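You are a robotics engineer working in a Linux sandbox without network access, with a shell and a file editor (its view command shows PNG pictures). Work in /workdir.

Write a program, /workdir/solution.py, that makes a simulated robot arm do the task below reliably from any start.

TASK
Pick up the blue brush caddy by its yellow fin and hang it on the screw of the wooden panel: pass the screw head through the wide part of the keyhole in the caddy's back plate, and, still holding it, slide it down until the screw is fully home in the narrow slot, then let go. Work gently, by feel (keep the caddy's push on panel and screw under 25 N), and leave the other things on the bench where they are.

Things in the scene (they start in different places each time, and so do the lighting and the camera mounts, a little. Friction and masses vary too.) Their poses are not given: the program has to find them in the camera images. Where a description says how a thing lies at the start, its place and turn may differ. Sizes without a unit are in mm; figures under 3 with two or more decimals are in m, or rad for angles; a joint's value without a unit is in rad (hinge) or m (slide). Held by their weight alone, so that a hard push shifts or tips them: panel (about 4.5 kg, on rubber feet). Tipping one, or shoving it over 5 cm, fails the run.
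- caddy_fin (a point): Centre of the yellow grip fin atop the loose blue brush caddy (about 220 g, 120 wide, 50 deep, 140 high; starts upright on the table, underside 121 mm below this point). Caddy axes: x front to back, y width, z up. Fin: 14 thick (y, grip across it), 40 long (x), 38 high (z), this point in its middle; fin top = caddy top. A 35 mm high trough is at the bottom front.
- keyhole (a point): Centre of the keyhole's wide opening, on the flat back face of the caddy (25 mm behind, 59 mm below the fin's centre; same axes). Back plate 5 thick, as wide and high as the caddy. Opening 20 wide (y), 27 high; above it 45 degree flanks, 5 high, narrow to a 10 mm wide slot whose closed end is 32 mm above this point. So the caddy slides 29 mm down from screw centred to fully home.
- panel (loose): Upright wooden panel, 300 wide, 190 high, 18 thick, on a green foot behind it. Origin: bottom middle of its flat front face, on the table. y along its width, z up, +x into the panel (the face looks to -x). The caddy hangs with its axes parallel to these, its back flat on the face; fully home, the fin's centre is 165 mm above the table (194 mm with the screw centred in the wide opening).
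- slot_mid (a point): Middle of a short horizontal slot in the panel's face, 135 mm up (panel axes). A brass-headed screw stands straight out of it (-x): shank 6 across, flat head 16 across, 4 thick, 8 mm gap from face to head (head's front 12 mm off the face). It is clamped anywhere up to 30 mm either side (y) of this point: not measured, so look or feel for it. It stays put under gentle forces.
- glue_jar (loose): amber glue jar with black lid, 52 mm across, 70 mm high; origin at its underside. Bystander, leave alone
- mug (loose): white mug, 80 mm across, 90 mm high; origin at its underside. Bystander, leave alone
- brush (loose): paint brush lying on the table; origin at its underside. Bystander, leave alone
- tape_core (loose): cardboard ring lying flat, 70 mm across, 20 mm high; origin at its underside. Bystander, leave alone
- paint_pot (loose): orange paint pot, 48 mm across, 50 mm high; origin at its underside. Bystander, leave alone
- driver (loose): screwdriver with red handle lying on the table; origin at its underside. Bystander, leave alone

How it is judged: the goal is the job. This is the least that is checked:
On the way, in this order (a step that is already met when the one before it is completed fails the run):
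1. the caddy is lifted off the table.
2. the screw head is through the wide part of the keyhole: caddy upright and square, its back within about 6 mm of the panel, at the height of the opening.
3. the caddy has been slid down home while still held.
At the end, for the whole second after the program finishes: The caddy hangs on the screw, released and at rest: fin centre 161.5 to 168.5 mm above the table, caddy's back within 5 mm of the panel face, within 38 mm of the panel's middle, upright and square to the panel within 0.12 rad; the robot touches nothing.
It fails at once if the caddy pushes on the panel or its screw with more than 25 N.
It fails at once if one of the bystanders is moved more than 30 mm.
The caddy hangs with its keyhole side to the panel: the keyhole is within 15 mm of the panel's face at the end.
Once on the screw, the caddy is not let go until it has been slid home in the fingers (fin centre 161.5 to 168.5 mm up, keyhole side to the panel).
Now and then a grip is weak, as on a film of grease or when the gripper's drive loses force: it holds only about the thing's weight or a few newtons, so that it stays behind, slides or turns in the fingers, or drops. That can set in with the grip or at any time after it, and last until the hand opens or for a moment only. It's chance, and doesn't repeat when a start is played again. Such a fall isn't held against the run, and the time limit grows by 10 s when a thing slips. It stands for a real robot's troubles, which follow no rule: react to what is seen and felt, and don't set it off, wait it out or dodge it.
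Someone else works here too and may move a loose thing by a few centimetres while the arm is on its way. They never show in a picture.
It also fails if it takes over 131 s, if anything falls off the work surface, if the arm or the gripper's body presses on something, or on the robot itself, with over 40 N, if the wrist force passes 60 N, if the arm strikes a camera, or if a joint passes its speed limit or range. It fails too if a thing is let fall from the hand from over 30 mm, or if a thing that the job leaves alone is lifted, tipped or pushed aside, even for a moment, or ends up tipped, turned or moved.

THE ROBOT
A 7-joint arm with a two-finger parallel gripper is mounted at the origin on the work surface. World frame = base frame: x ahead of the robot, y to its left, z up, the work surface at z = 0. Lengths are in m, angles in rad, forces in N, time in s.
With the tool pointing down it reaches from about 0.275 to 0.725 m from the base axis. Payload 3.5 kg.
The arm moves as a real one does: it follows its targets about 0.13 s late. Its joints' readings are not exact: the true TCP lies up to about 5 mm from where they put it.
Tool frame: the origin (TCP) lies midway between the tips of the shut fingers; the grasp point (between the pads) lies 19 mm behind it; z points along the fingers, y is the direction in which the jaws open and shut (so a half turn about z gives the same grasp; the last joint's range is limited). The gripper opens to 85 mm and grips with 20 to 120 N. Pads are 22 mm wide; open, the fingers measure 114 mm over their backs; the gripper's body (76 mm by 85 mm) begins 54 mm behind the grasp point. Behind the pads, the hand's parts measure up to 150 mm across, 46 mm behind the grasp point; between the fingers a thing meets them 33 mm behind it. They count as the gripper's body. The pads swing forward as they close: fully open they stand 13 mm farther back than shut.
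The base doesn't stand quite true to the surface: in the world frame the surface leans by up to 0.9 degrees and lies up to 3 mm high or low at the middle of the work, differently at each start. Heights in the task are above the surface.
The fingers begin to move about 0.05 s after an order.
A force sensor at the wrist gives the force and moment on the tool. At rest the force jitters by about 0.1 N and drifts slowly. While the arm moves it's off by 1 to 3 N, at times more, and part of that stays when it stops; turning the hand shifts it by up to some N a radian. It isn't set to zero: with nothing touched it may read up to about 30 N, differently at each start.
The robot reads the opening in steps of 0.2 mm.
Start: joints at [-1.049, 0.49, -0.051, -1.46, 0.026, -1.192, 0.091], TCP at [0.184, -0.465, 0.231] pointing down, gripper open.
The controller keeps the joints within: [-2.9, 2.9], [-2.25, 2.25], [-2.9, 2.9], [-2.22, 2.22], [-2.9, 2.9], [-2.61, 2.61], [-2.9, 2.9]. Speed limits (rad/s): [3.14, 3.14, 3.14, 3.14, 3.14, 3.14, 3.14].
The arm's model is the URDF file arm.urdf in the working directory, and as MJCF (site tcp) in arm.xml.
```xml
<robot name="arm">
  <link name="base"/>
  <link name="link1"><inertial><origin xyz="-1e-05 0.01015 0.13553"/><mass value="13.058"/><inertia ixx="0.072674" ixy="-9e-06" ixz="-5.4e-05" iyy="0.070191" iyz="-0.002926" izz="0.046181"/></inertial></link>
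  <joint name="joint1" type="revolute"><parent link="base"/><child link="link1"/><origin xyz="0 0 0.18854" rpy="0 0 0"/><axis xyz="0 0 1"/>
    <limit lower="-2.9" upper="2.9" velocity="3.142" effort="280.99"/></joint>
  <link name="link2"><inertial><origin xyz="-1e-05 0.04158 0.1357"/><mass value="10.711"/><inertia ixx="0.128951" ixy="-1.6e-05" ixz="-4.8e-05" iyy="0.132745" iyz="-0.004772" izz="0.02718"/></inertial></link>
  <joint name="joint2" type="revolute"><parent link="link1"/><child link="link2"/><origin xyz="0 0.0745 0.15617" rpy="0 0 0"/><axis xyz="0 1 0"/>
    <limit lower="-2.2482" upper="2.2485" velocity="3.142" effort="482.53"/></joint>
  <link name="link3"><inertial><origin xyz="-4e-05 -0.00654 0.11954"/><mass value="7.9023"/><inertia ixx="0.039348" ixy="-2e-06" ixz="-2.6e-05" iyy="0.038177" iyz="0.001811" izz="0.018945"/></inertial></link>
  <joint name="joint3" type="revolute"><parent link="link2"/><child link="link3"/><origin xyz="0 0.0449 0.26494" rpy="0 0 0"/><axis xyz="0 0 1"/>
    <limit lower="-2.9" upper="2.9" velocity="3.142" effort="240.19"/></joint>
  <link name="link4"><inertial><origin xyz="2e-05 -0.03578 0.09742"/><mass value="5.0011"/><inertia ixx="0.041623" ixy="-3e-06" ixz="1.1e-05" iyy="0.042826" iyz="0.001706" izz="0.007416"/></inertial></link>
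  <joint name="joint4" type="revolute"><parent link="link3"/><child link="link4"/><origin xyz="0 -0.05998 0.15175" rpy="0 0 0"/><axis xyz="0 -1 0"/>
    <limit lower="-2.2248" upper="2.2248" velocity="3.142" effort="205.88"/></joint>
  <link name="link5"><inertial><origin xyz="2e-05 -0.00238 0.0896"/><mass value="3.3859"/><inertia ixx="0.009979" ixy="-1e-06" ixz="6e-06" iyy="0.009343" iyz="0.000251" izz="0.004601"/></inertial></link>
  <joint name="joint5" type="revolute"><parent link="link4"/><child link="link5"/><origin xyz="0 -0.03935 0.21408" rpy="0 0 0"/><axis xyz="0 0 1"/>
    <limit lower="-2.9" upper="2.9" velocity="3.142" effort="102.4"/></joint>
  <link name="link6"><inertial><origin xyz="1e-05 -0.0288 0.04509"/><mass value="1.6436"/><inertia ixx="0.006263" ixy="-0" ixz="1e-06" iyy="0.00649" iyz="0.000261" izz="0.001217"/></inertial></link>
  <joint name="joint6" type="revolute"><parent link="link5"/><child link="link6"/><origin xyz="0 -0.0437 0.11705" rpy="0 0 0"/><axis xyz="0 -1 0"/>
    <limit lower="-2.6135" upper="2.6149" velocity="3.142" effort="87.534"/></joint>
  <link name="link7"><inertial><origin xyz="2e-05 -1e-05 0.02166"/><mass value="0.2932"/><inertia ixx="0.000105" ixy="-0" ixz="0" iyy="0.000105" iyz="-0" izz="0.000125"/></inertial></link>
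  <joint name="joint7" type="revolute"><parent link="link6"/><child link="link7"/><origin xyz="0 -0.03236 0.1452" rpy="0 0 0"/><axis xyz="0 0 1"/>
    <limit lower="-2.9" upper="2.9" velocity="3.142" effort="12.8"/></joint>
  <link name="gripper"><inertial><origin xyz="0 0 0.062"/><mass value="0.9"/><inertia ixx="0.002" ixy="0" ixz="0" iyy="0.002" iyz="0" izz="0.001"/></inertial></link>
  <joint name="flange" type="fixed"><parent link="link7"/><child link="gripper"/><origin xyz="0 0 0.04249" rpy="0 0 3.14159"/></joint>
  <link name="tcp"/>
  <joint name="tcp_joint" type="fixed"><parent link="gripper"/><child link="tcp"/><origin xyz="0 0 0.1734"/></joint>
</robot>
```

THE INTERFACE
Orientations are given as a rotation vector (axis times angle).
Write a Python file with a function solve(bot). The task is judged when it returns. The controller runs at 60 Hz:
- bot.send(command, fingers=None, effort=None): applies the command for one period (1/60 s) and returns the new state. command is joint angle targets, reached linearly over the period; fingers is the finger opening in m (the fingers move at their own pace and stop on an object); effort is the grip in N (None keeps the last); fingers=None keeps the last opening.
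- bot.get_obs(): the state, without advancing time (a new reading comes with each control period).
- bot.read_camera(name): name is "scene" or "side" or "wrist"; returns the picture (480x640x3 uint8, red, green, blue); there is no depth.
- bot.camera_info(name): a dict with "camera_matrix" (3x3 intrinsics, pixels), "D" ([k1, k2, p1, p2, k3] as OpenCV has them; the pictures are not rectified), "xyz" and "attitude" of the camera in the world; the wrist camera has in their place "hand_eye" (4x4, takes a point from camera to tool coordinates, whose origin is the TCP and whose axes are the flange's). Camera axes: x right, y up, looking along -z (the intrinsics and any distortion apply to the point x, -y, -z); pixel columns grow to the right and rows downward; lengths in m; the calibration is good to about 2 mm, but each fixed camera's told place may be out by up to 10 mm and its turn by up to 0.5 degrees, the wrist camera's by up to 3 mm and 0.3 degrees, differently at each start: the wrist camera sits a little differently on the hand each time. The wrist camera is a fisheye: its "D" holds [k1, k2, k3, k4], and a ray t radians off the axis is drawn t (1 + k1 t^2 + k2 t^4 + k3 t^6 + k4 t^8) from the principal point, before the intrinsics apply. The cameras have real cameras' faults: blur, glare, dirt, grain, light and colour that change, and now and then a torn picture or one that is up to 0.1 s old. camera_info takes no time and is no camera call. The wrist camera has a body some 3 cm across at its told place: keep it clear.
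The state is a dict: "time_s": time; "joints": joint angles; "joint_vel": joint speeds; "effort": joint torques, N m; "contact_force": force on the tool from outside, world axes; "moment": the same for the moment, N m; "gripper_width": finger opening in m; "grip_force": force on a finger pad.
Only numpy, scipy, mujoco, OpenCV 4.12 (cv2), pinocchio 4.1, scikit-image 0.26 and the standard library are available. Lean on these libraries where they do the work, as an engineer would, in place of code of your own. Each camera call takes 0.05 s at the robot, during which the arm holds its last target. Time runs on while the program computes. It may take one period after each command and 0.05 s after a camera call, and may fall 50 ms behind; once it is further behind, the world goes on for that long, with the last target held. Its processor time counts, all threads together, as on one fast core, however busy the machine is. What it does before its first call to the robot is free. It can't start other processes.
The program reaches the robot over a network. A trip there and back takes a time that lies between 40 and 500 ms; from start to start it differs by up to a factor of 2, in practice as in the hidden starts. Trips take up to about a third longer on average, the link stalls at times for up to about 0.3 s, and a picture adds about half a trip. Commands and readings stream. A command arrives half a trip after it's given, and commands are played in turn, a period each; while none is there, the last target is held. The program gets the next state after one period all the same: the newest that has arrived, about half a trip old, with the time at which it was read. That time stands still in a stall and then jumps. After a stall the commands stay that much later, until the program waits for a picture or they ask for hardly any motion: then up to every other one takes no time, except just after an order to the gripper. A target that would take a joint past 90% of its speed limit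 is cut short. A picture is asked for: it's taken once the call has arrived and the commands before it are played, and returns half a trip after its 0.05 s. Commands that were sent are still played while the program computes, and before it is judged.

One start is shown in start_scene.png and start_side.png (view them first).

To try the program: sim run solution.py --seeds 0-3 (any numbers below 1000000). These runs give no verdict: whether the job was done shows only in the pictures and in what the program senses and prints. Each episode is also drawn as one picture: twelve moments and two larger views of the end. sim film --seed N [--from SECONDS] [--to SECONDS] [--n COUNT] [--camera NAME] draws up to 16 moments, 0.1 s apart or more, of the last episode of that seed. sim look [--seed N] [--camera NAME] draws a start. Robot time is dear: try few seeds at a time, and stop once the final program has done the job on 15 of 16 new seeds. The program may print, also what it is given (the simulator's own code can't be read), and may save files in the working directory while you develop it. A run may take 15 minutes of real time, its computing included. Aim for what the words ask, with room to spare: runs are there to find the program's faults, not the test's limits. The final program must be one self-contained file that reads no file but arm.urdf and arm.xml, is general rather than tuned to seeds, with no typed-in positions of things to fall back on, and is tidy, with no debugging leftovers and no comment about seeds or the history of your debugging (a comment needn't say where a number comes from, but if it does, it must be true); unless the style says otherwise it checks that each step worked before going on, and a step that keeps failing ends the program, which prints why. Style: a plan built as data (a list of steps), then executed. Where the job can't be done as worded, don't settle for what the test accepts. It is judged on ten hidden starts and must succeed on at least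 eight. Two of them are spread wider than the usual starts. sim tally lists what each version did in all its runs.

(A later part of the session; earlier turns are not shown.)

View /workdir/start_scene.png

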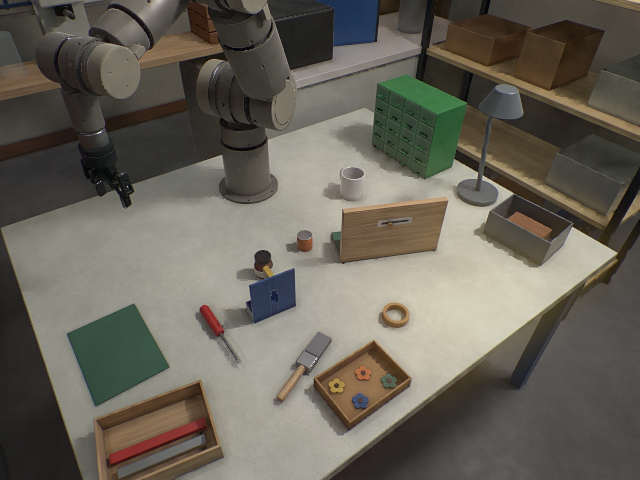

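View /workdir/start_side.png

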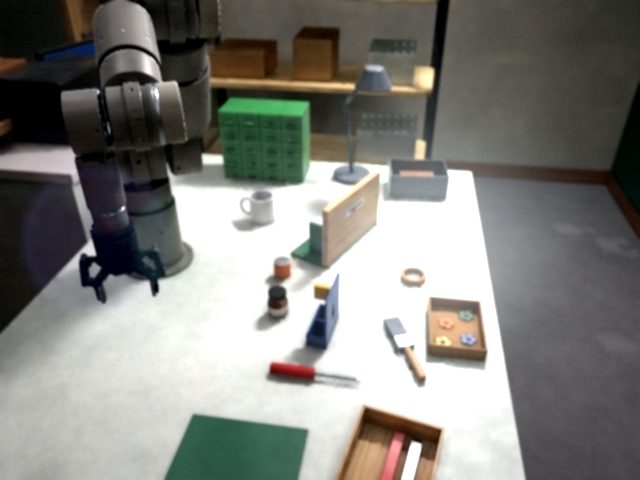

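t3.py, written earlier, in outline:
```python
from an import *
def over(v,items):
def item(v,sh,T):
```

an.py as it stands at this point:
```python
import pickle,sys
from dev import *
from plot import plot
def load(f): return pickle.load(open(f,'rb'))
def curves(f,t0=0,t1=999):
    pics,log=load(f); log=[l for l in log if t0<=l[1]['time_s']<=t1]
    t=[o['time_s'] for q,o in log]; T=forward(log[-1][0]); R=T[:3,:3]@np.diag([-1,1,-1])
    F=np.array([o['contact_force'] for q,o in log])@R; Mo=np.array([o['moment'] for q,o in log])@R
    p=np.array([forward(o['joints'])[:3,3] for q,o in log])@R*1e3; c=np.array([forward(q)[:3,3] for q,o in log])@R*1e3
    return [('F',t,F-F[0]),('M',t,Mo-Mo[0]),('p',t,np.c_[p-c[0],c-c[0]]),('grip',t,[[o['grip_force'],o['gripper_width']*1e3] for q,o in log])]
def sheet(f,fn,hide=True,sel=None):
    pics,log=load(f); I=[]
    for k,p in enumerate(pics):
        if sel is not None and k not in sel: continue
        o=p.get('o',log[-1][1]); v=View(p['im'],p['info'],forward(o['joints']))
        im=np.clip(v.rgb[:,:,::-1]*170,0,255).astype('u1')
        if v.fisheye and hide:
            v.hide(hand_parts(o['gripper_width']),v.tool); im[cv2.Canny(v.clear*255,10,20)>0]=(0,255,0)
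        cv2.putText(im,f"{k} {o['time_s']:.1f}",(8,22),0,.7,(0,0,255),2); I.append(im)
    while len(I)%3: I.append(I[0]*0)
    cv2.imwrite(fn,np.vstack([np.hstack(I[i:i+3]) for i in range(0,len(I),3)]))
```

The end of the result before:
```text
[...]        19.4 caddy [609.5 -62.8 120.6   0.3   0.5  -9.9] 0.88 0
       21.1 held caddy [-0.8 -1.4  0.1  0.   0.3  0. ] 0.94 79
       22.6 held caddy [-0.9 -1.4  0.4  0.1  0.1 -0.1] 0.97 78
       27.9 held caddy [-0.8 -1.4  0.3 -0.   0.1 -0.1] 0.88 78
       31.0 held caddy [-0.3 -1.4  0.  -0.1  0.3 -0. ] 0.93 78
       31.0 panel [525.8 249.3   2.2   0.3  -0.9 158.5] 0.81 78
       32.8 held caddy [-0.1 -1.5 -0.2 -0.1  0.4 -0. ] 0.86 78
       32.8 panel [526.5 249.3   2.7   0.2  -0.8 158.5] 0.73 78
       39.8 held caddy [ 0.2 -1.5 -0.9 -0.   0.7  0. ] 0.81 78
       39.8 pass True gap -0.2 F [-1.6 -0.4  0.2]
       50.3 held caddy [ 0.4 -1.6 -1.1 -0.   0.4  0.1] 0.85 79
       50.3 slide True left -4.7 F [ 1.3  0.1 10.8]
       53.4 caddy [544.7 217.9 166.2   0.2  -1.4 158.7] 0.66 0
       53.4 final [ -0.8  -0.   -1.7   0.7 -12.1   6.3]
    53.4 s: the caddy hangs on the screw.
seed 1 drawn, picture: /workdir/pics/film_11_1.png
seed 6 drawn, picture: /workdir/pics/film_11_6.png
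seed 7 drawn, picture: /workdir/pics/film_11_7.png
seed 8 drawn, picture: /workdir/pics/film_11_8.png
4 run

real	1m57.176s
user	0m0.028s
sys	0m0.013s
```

```bash
cd /workdir; cat > t4.py <<'E'
from t3 import *
import glob
rows=[]
for f in sorted(glob.glob('d/r_*.pkl')):
    pics,log=load(f); S=View(pics[0]['im'],pics[0]['info']); P0=find_panel(S).pose
    W=[p for p in pics if p['n']=='wrist']
    V=[mk(p) for p in W[:2]]; a=track(V[0],PANEL,level(P0)); ref=refine(V,PANEL,level(a.pose),UPRIGHT,(4,3,2)); print(f,show(ref.pose),ref.support,ref.swell)
    row=[]
    for v in V:
        ys=np.arange(160,-160,-.35)*MM; zs=np.arange(200,-15,-.7)*MM
        g=np.stack(np.broadcast_arrays(0.,ys[None],zs[:,None]),-1)
        im=sample(v.rgb,v.project(apply(ref.pose,g.reshape(-1,3))).reshape(len(zs),len(ys),2))[:,:,::-1]
        im=np.clip(im*280,0,255).astype('u1')
        for z in (0,4,135,190): r=int((200-z)/.7); im[r,::6]=(0,0,255)
        for y in (-150,-48,48,150): c=int((160-y)/.35); im[::6,c]=(0,0,255)
        row.append(im)
    rows.append(np.hstack(row))
cv2.imwrite('m.png',np.vstack(rows))
E
python t4.py; python -c "
from an import *
sheet('d/r_214769752_12390.pkl','m0.png',sel=[2,3,5,6,7,8,9,12,13,14,22,23])"
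```

View /workdir/m.png

View /workdir/m0.png

```text
d/r_214539446_19045.pkl [532.6 191.7   2.8  -0.4  -1.  141.2] 0.941747572815534 -0.41911754360727993
d/r_214539460_3329.pkl [555.9 137.5   5.   -0.2  -0.5 134.6] 0.8840579710144928 -1.0924082382922589
d/r_214769752_12390.pkl [649.4 245.3  -0.4  -0.2  -0.5 163.5] 0.8898305084745762 -0.18004638109010623
d/r_214769795_1928.pkl [526.8 248.4   3.2   0.2  -0.7 158.3] 0.9105263157894737 -0.8694776547779149
d/r_214769808_23773.pkl [482.3 252.6   1.7  -0.9  -0.  139.1] 0.9073170731707317 0.6284129835502748
d/r_214769893_43862.pkl [467.4 145.4   9.6  -0.   -1.1 144. ] 0.8926829268292683 -1.2419893555389598
```

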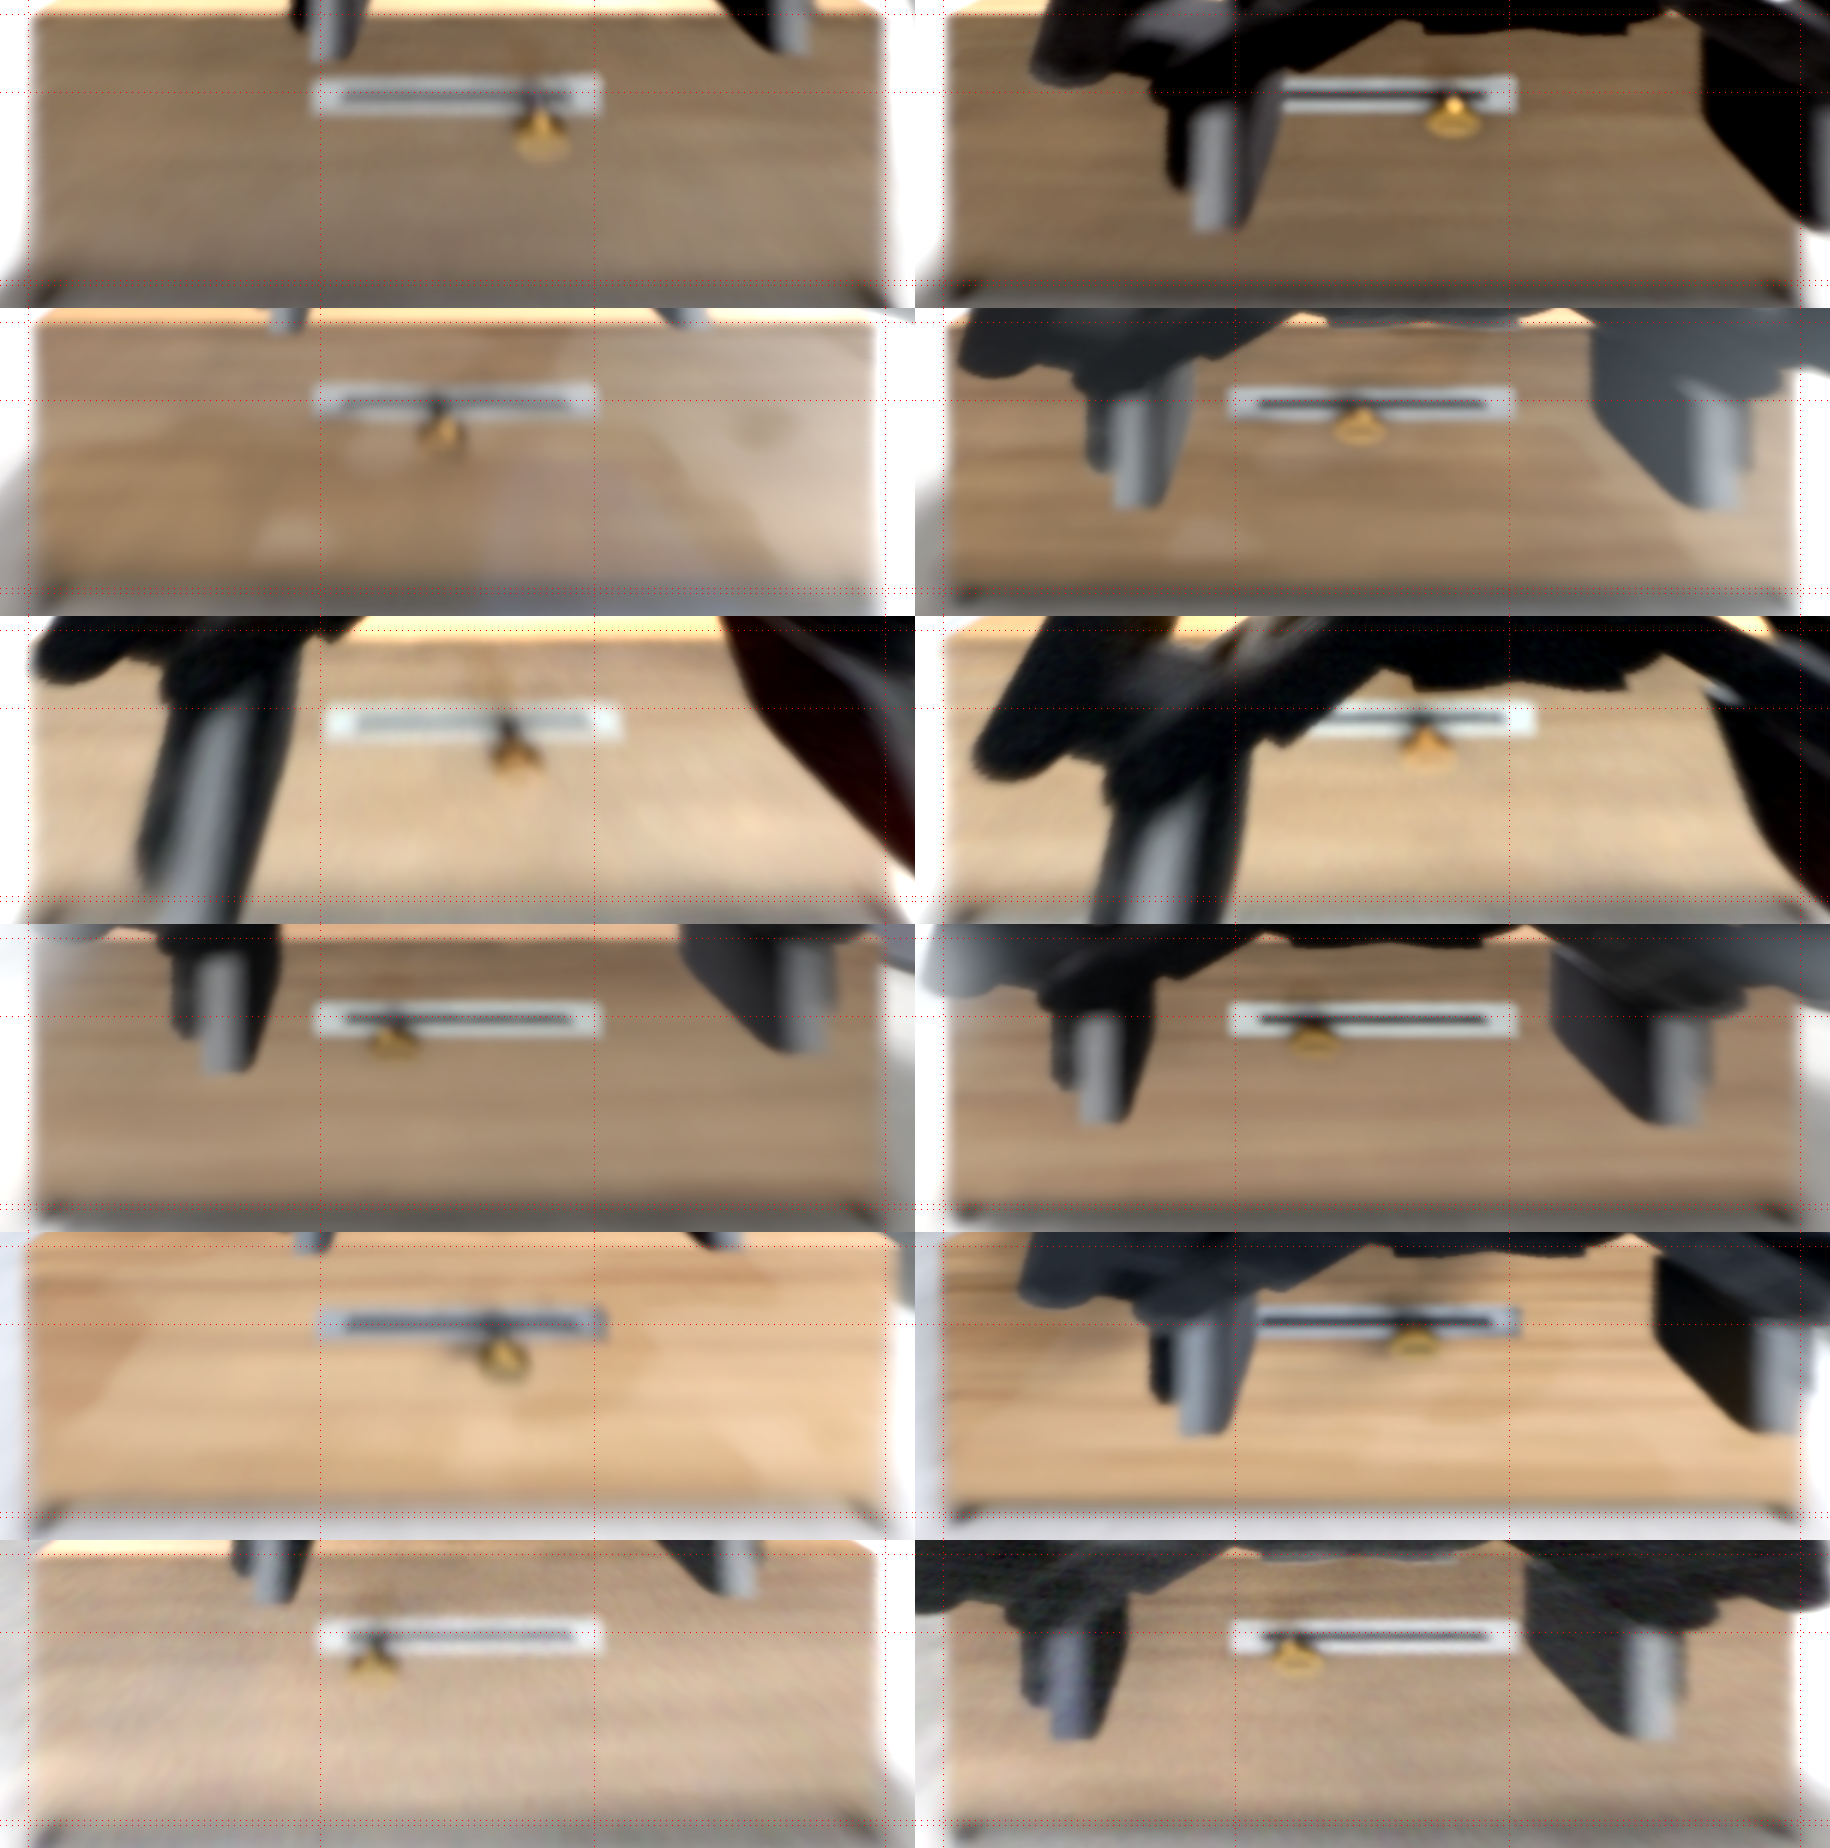

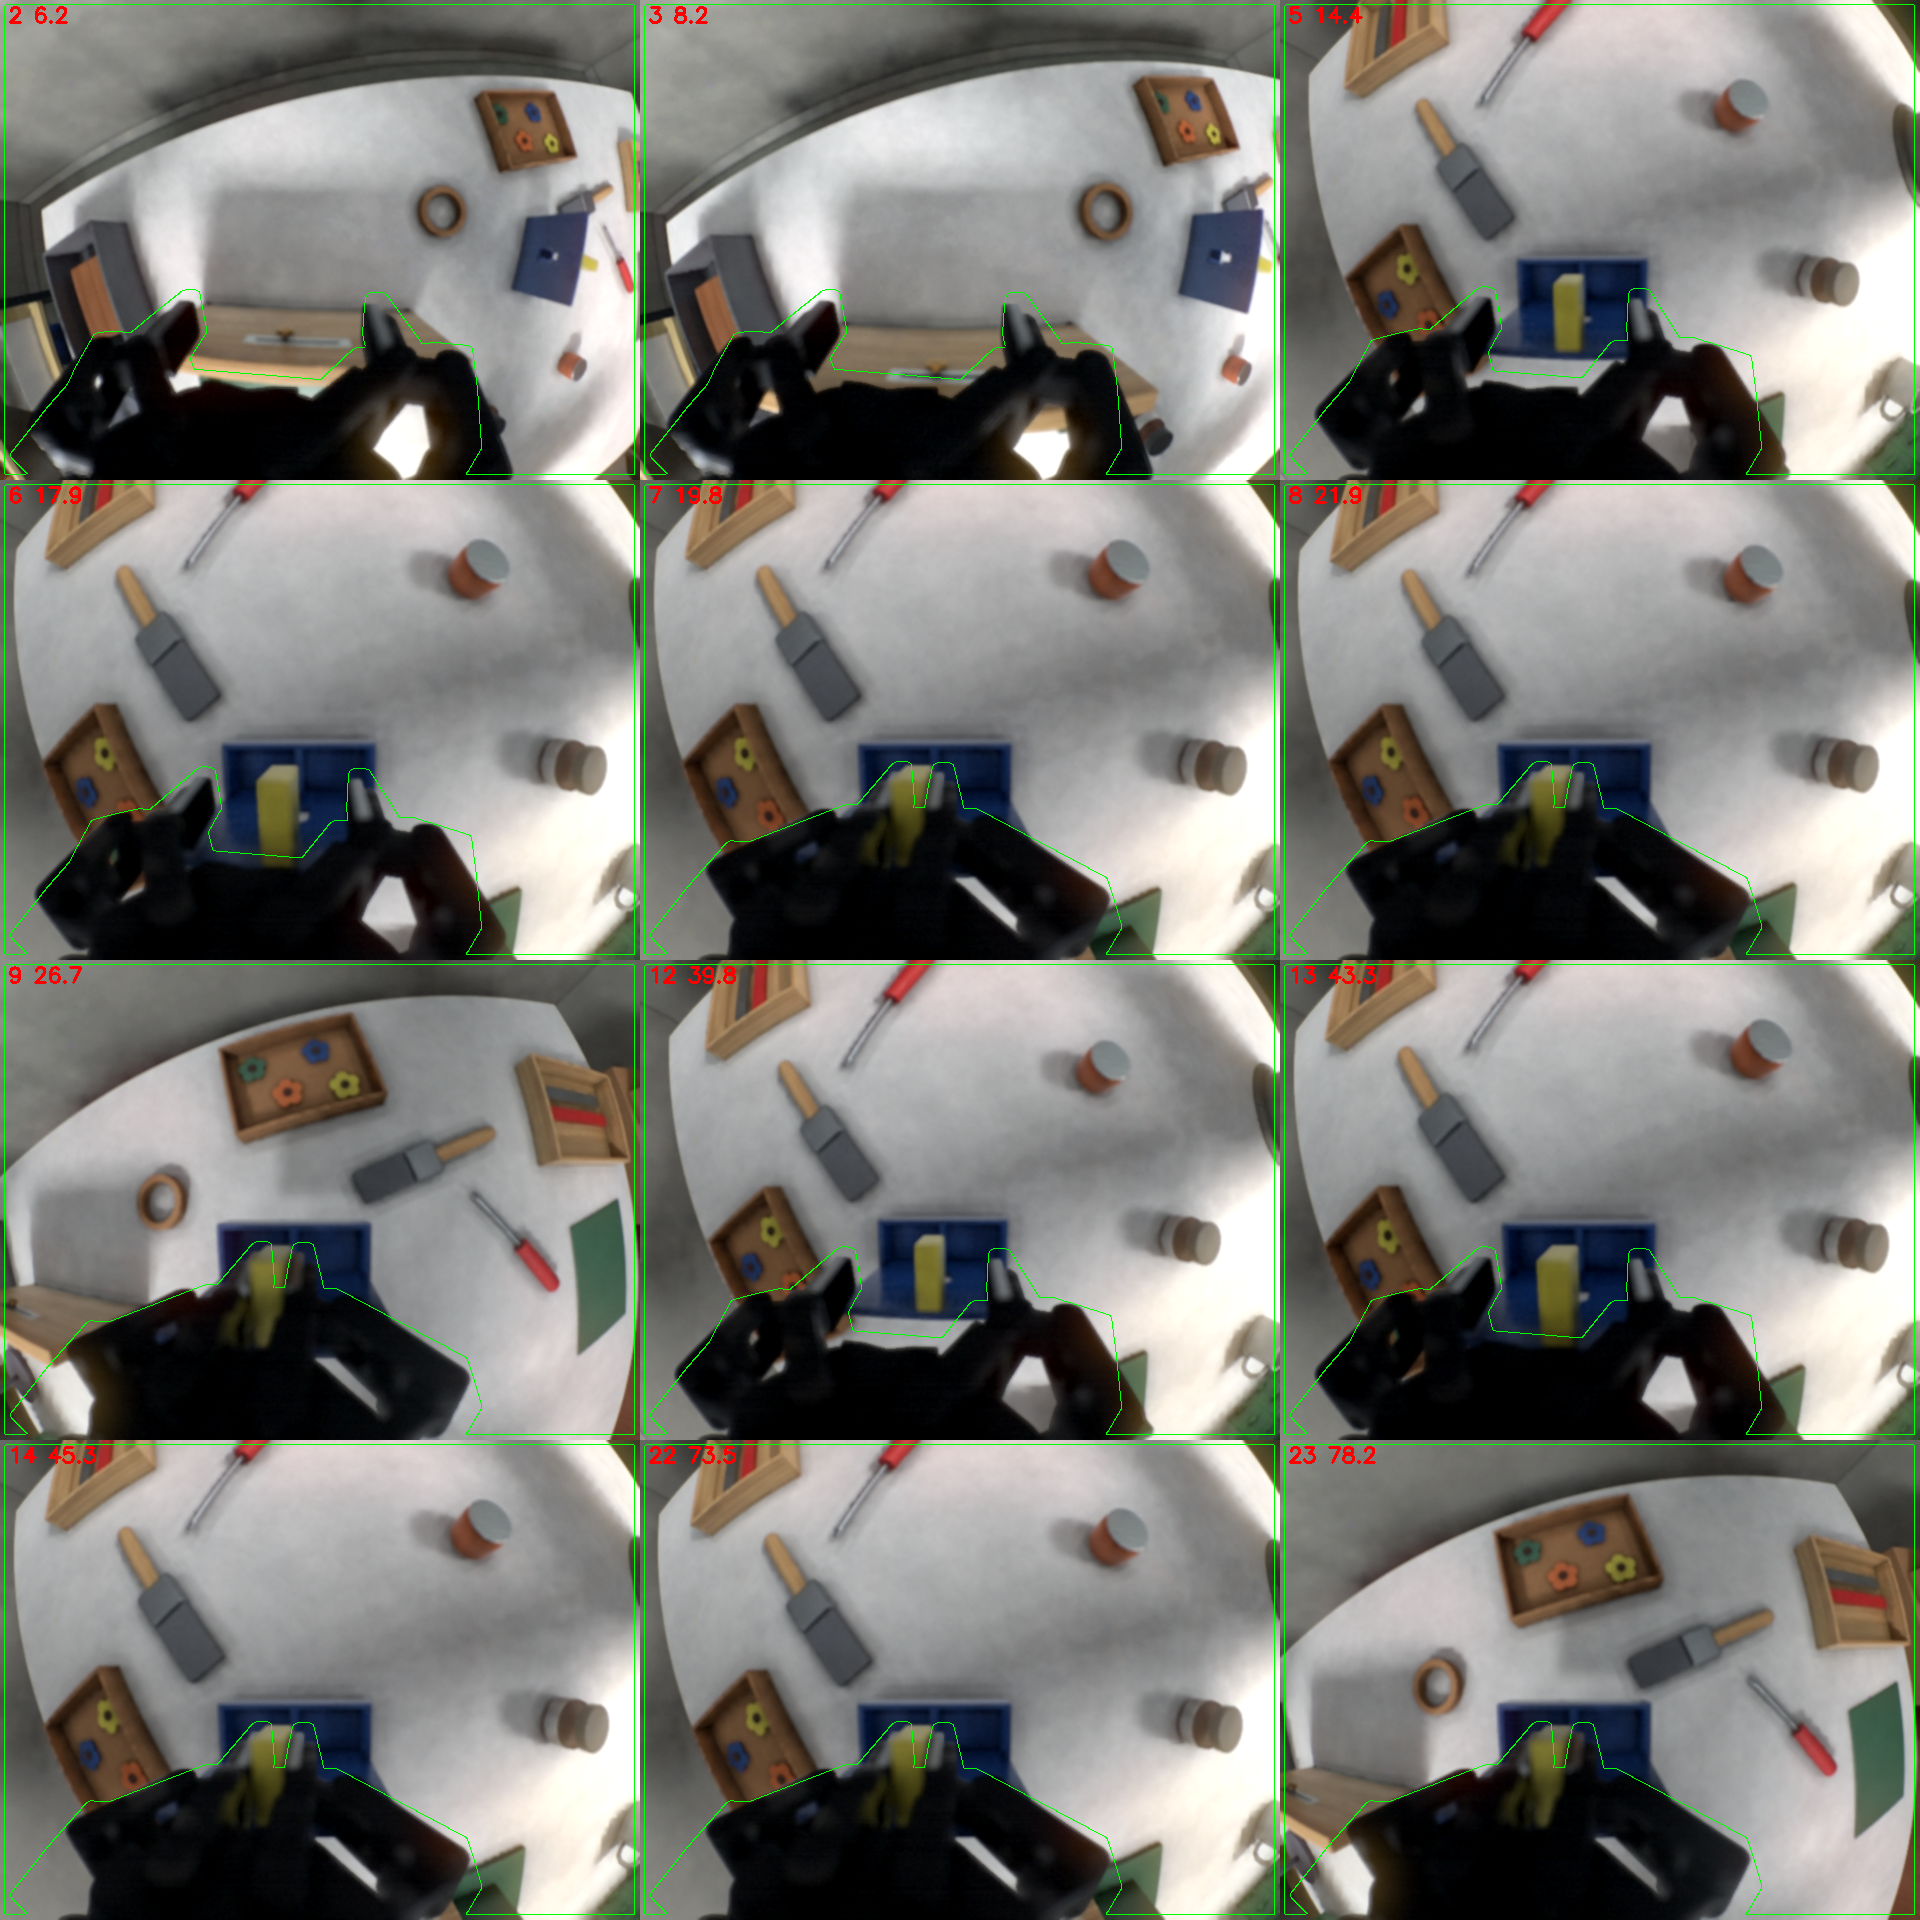

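```bash
cd /workdir; cat > t5.py <<'E'
from t3 import *
import glob, dev
runs=[]
for f in sorted(glob.glob('d/r_*.pkl')):
    pics,log=load(f); S=View(pics[0]['im'],pics[0]['info']); P0=find_panel(S).pose
    W=[p for p in pics if p['n']=='wrist']
    H=[p for p in W if .01<p['o']['gripper_width']<.017]
    T=forward(H[-1]['o']['joints']); lean=round(abs(T[2,0])/.08)*.08
    runs.append((f,W[:2],P0,T@inv(grip_pose(lean))))
def mkg(p,g):
    v=mk(p); v.rgb=v.rgb**g
    r,gg,b=cv2.split(mk(p).rgb); t=r+gg+b+.15
    v.share['steel']=ramp((b-r)/t,-.10,-.02); v.share['slot']=1-ramp(t,0.3,2.4)
    return v
def shape(bottom,plate,slot):
    B=[Box("wood",(0,18),(-150,150),(bottom,190))]
    if plate: B.append(Box("steel",(-.4,0),(-50,50),(123,147)))
    if slot: B.append(Box("slot",(-.8,0),(-40,40),(131,139)))
    s=Shape(B,7*MM)
    if plate:
        s2=Shape(B,2*MM); k=s2.colours!='wood'; k0=s.colours=='wood'
        for a in ('points','tangents','colours'): setattr(s,a,np.concatenate([getattr(s,a)[k0],getattr(s2,a)[k]]))
    return s
for g in (1,1.6,2.2):
  for bottom,plate,slot in ((4,0,0),(4,1,0),(4,1,1),(2,1,0),(7,1,0)):
    sh=shape(bottom,plate,slot); out=[]
    for f,W,P0,home in runs:
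        V=[mkg(p,g) for p in W]; a=track(V[0],PANEL,level(P0)); ref=refine(V,sh,level(a.pose),UPRIGHT,(6,4,3,2))
        e=apply(inv(ref.pose)@home,KEYHOLE)-[0,find_screw(V[1],ref.pose)[0],.106]
        out.append(np.r_[e*1e3,ref.swell,ref.support*10,show(ref.pose)[4]])
    out=np.array(out); print(g,bottom,plate,slot,'x',out[:,0],'y',out[:,1],'z',out[:,2],'sw',out[:,3],'sup',out[:,4].mean().round(1),'pitch',out[:,5])
E
python t5.py
```

```text
1 4 0 0 x [-0.3 -0.4 -7.9 -0.1 -1.7 -0.2] y [ 1.4 -2.4  2.5  1.4  0.7 -0.9] z [-2.5 -1.1  4.9 -3.4  3.3 -4.1] sw [-0.4 -1.1 -0.2 -0.9  0.6 -1.3] sup 9.1 pitch [-1.  -0.5 -0.6 -0.7 -0.  -1.1]
1 4 1 0 x [-1.  -2.2 -5.  -1.2  1.5 -1.8] y [ 1.4 -2.2  1.3  1.4  0.4 -1. ] z [-0.8  2.5  0.  -1.2 -3.7 -0.8] sw [ 0.4  0.3  0.7  0.3 -0.7  0.3] sup 9.0 pitch [-1.4 -1.3 -2.  -1.5  0.5 -2. ]
1 4 1 1 x [-0.9 -1.9 -4.7 -1.   1.8 -1.6] y [ 1.3 -2.2  1.3  1.4  0.4 -0.9] z [-1.3  1.7 -0.9 -1.6 -4.1 -1.3] sw [ 0.2  0.1  0.7  0.1 -0.8  0.1] sup 8.4 pitch [-1.3 -1.2 -2.  -1.4  0.5 -1.8]
1 2 1 0 x [-1.1 -2.3 -5.2 -1.2  1.  -1.9] y [ 1.4 -2.2  1.3  1.3  0.3 -1. ] z [-1.   2.4  0.2 -1.5 -3.2 -1. ] sw [ 0.4  0.4  0.8  0.3 -0.5  0.4] sup 8.9 pitch [-1.7 -1.6 -2.3 -1.9  0.2 -2.3]
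1 7 1 0 x [-0.9 -2.1 -4.7 -1.3  2.1 -1.7] y [ 1.4 -2.1  1.4  1.6  0.5 -0.9] z [-0.6  2.9 -0.2 -0.4 -4.1 -0.4] sw [ 0.3  0.3  0.7  0.2 -0.8  0.2] sup 8.9 pitch [-1.1 -0.9 -1.7 -0.9  0.9 -1.6]
1.6 4 0 0 x [ 0.3 -0.1 -8.4  0.4 -1.4 -0. ] y [ 1.3 -2.5  2.6  1.2  0.6 -0.9] z [-4.1 -1.9  5.5 -4.5  3.  -4.7] sw [-0.6 -1.1 -0.2 -1.   0.6 -1.3] sup 9.1 pitch [-0.9 -0.6 -0.6 -0.8 -0.  -1.1]
1.6 4 1 0 x [-0.7 -1.9 -5.2 -0.8  2.4 -1.6] y [ 1.4 -2.3  1.2  1.3  0.3 -1. ] z [-1.6  2.   0.4 -1.9 -4.6 -1.2] sw [ 0.2  0.2  0.6  0.1 -1.1  0.2] sup 9.1 pitch [-1.4 -1.3 -2.1 -1.5  0.6 -2. ]
1.6 4 1 1 x [-0.4 -1.6 -4.9 -0.5  2.4 -1.4] y [ 1.3 -2.3  1.2  1.3  0.2 -1. ] z [-2.2  1.3 -0.5 -2.5 -4.5 -1.7] sw [ 0.1 -0.   0.5 -0.1 -1.1  0. ] sup 8.6 pitch [-1.3 -1.2 -2.  -1.4  0.6 -1.9]
1.6 2 1 0 x [-0.8 -2.1 -5.3 -0.9  1.8 -1.7] y [ 1.3 -2.4  1.2  1.2  0.1 -1.1] z [-1.6  2.1  0.6 -2.1 -4.  -1.3] sw [ 0.3  0.2  0.7  0.1 -0.9  0.2] sup 9.0 pitch [-1.7 -1.6 -2.3 -1.9  0.3 -2.3]
1.6 7 1 0 x [-0.5 -1.8 -4.9 -0.7  3.1 -1.4] y [ 1.4 -2.2  1.3  1.4  0.4 -1. ] z [-1.3  2.3  0.1 -1.4 -5.1 -0.9] sw [ 0.2  0.1  0.6  0.  -1.2  0.1] sup 9.1 pitch [-1.1 -0.9 -1.7 -1.   1.  -1.6]
2.2 4 0 0 x [ 1.3  0.3 -8.4  0.8 -1.2  0.3] y [ 1.2 -2.6  2.6  1.1  0.5 -1. ] z [-6.3 -2.8  5.3 -5.5  2.9 -5.6] sw [-1.1 -1.3 -0.2 -1.1  0.6 -1.3] sup 8.9 pitch [-0.8 -0.6 -0.7 -0.9 -0.  -1.1]
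2.2 4 1 0 x [-0.4 -1.8 -5.4 -0.4  2.6 -1.4] y [ 1.3 -2.4  1.1  1.2  0.1 -1.1] z [-2.1  1.7  0.8 -2.5 -4.7 -1.6] sw [ 0.1  0.1  0.5 -0.1 -1.1  0.1] sup 9.0 pitch [-1.5 -1.3 -2.1 -1.6  0.6 -2. ]
2.2 4 1 1 x [-0.2 -1.5 -5.2 -0.3  2.4 -1.2] y [ 1.3 -2.4  1.1  1.2  0.1 -1. ] z [-2.5  1.1  0.  -2.8 -4.4 -2. ] sw [ 0.  -0.1  0.4 -0.2 -1.  -0. ] sup 8.5 pitch [-1.4 -1.2 -2.  -1.5  0.6 -1.9]
2.2 2 1 0 x [-0.6 -2.1 -5.6 -0.6  2.  -1.5] y [ 1.2 -2.5  1.   1.1 -0.  -1.1] z [-2.   1.9  1.  -2.6 -4.1 -1.7] sw [ 0.1  0.1  0.6 -0.1 -1.   0.1] sup 8.9 pitch [-1.7 -1.6 -2.3 -1.9  0.4 -2.3]
2.2 7 1 0 x [-0.1 -1.5 -5.  -0.3  3.1 -1.2] y [ 1.4 -2.3  1.2  1.3  0.3 -1. ] z [-2.1  1.7  0.4 -2.1 -5.1 -1.4] sw [ 0.  -0.   0.5 -0.2 -1.2  0. ] sup 9.0 pitch [-1.1 -0.9 -1.7 -1.   1.  -1.6]
```

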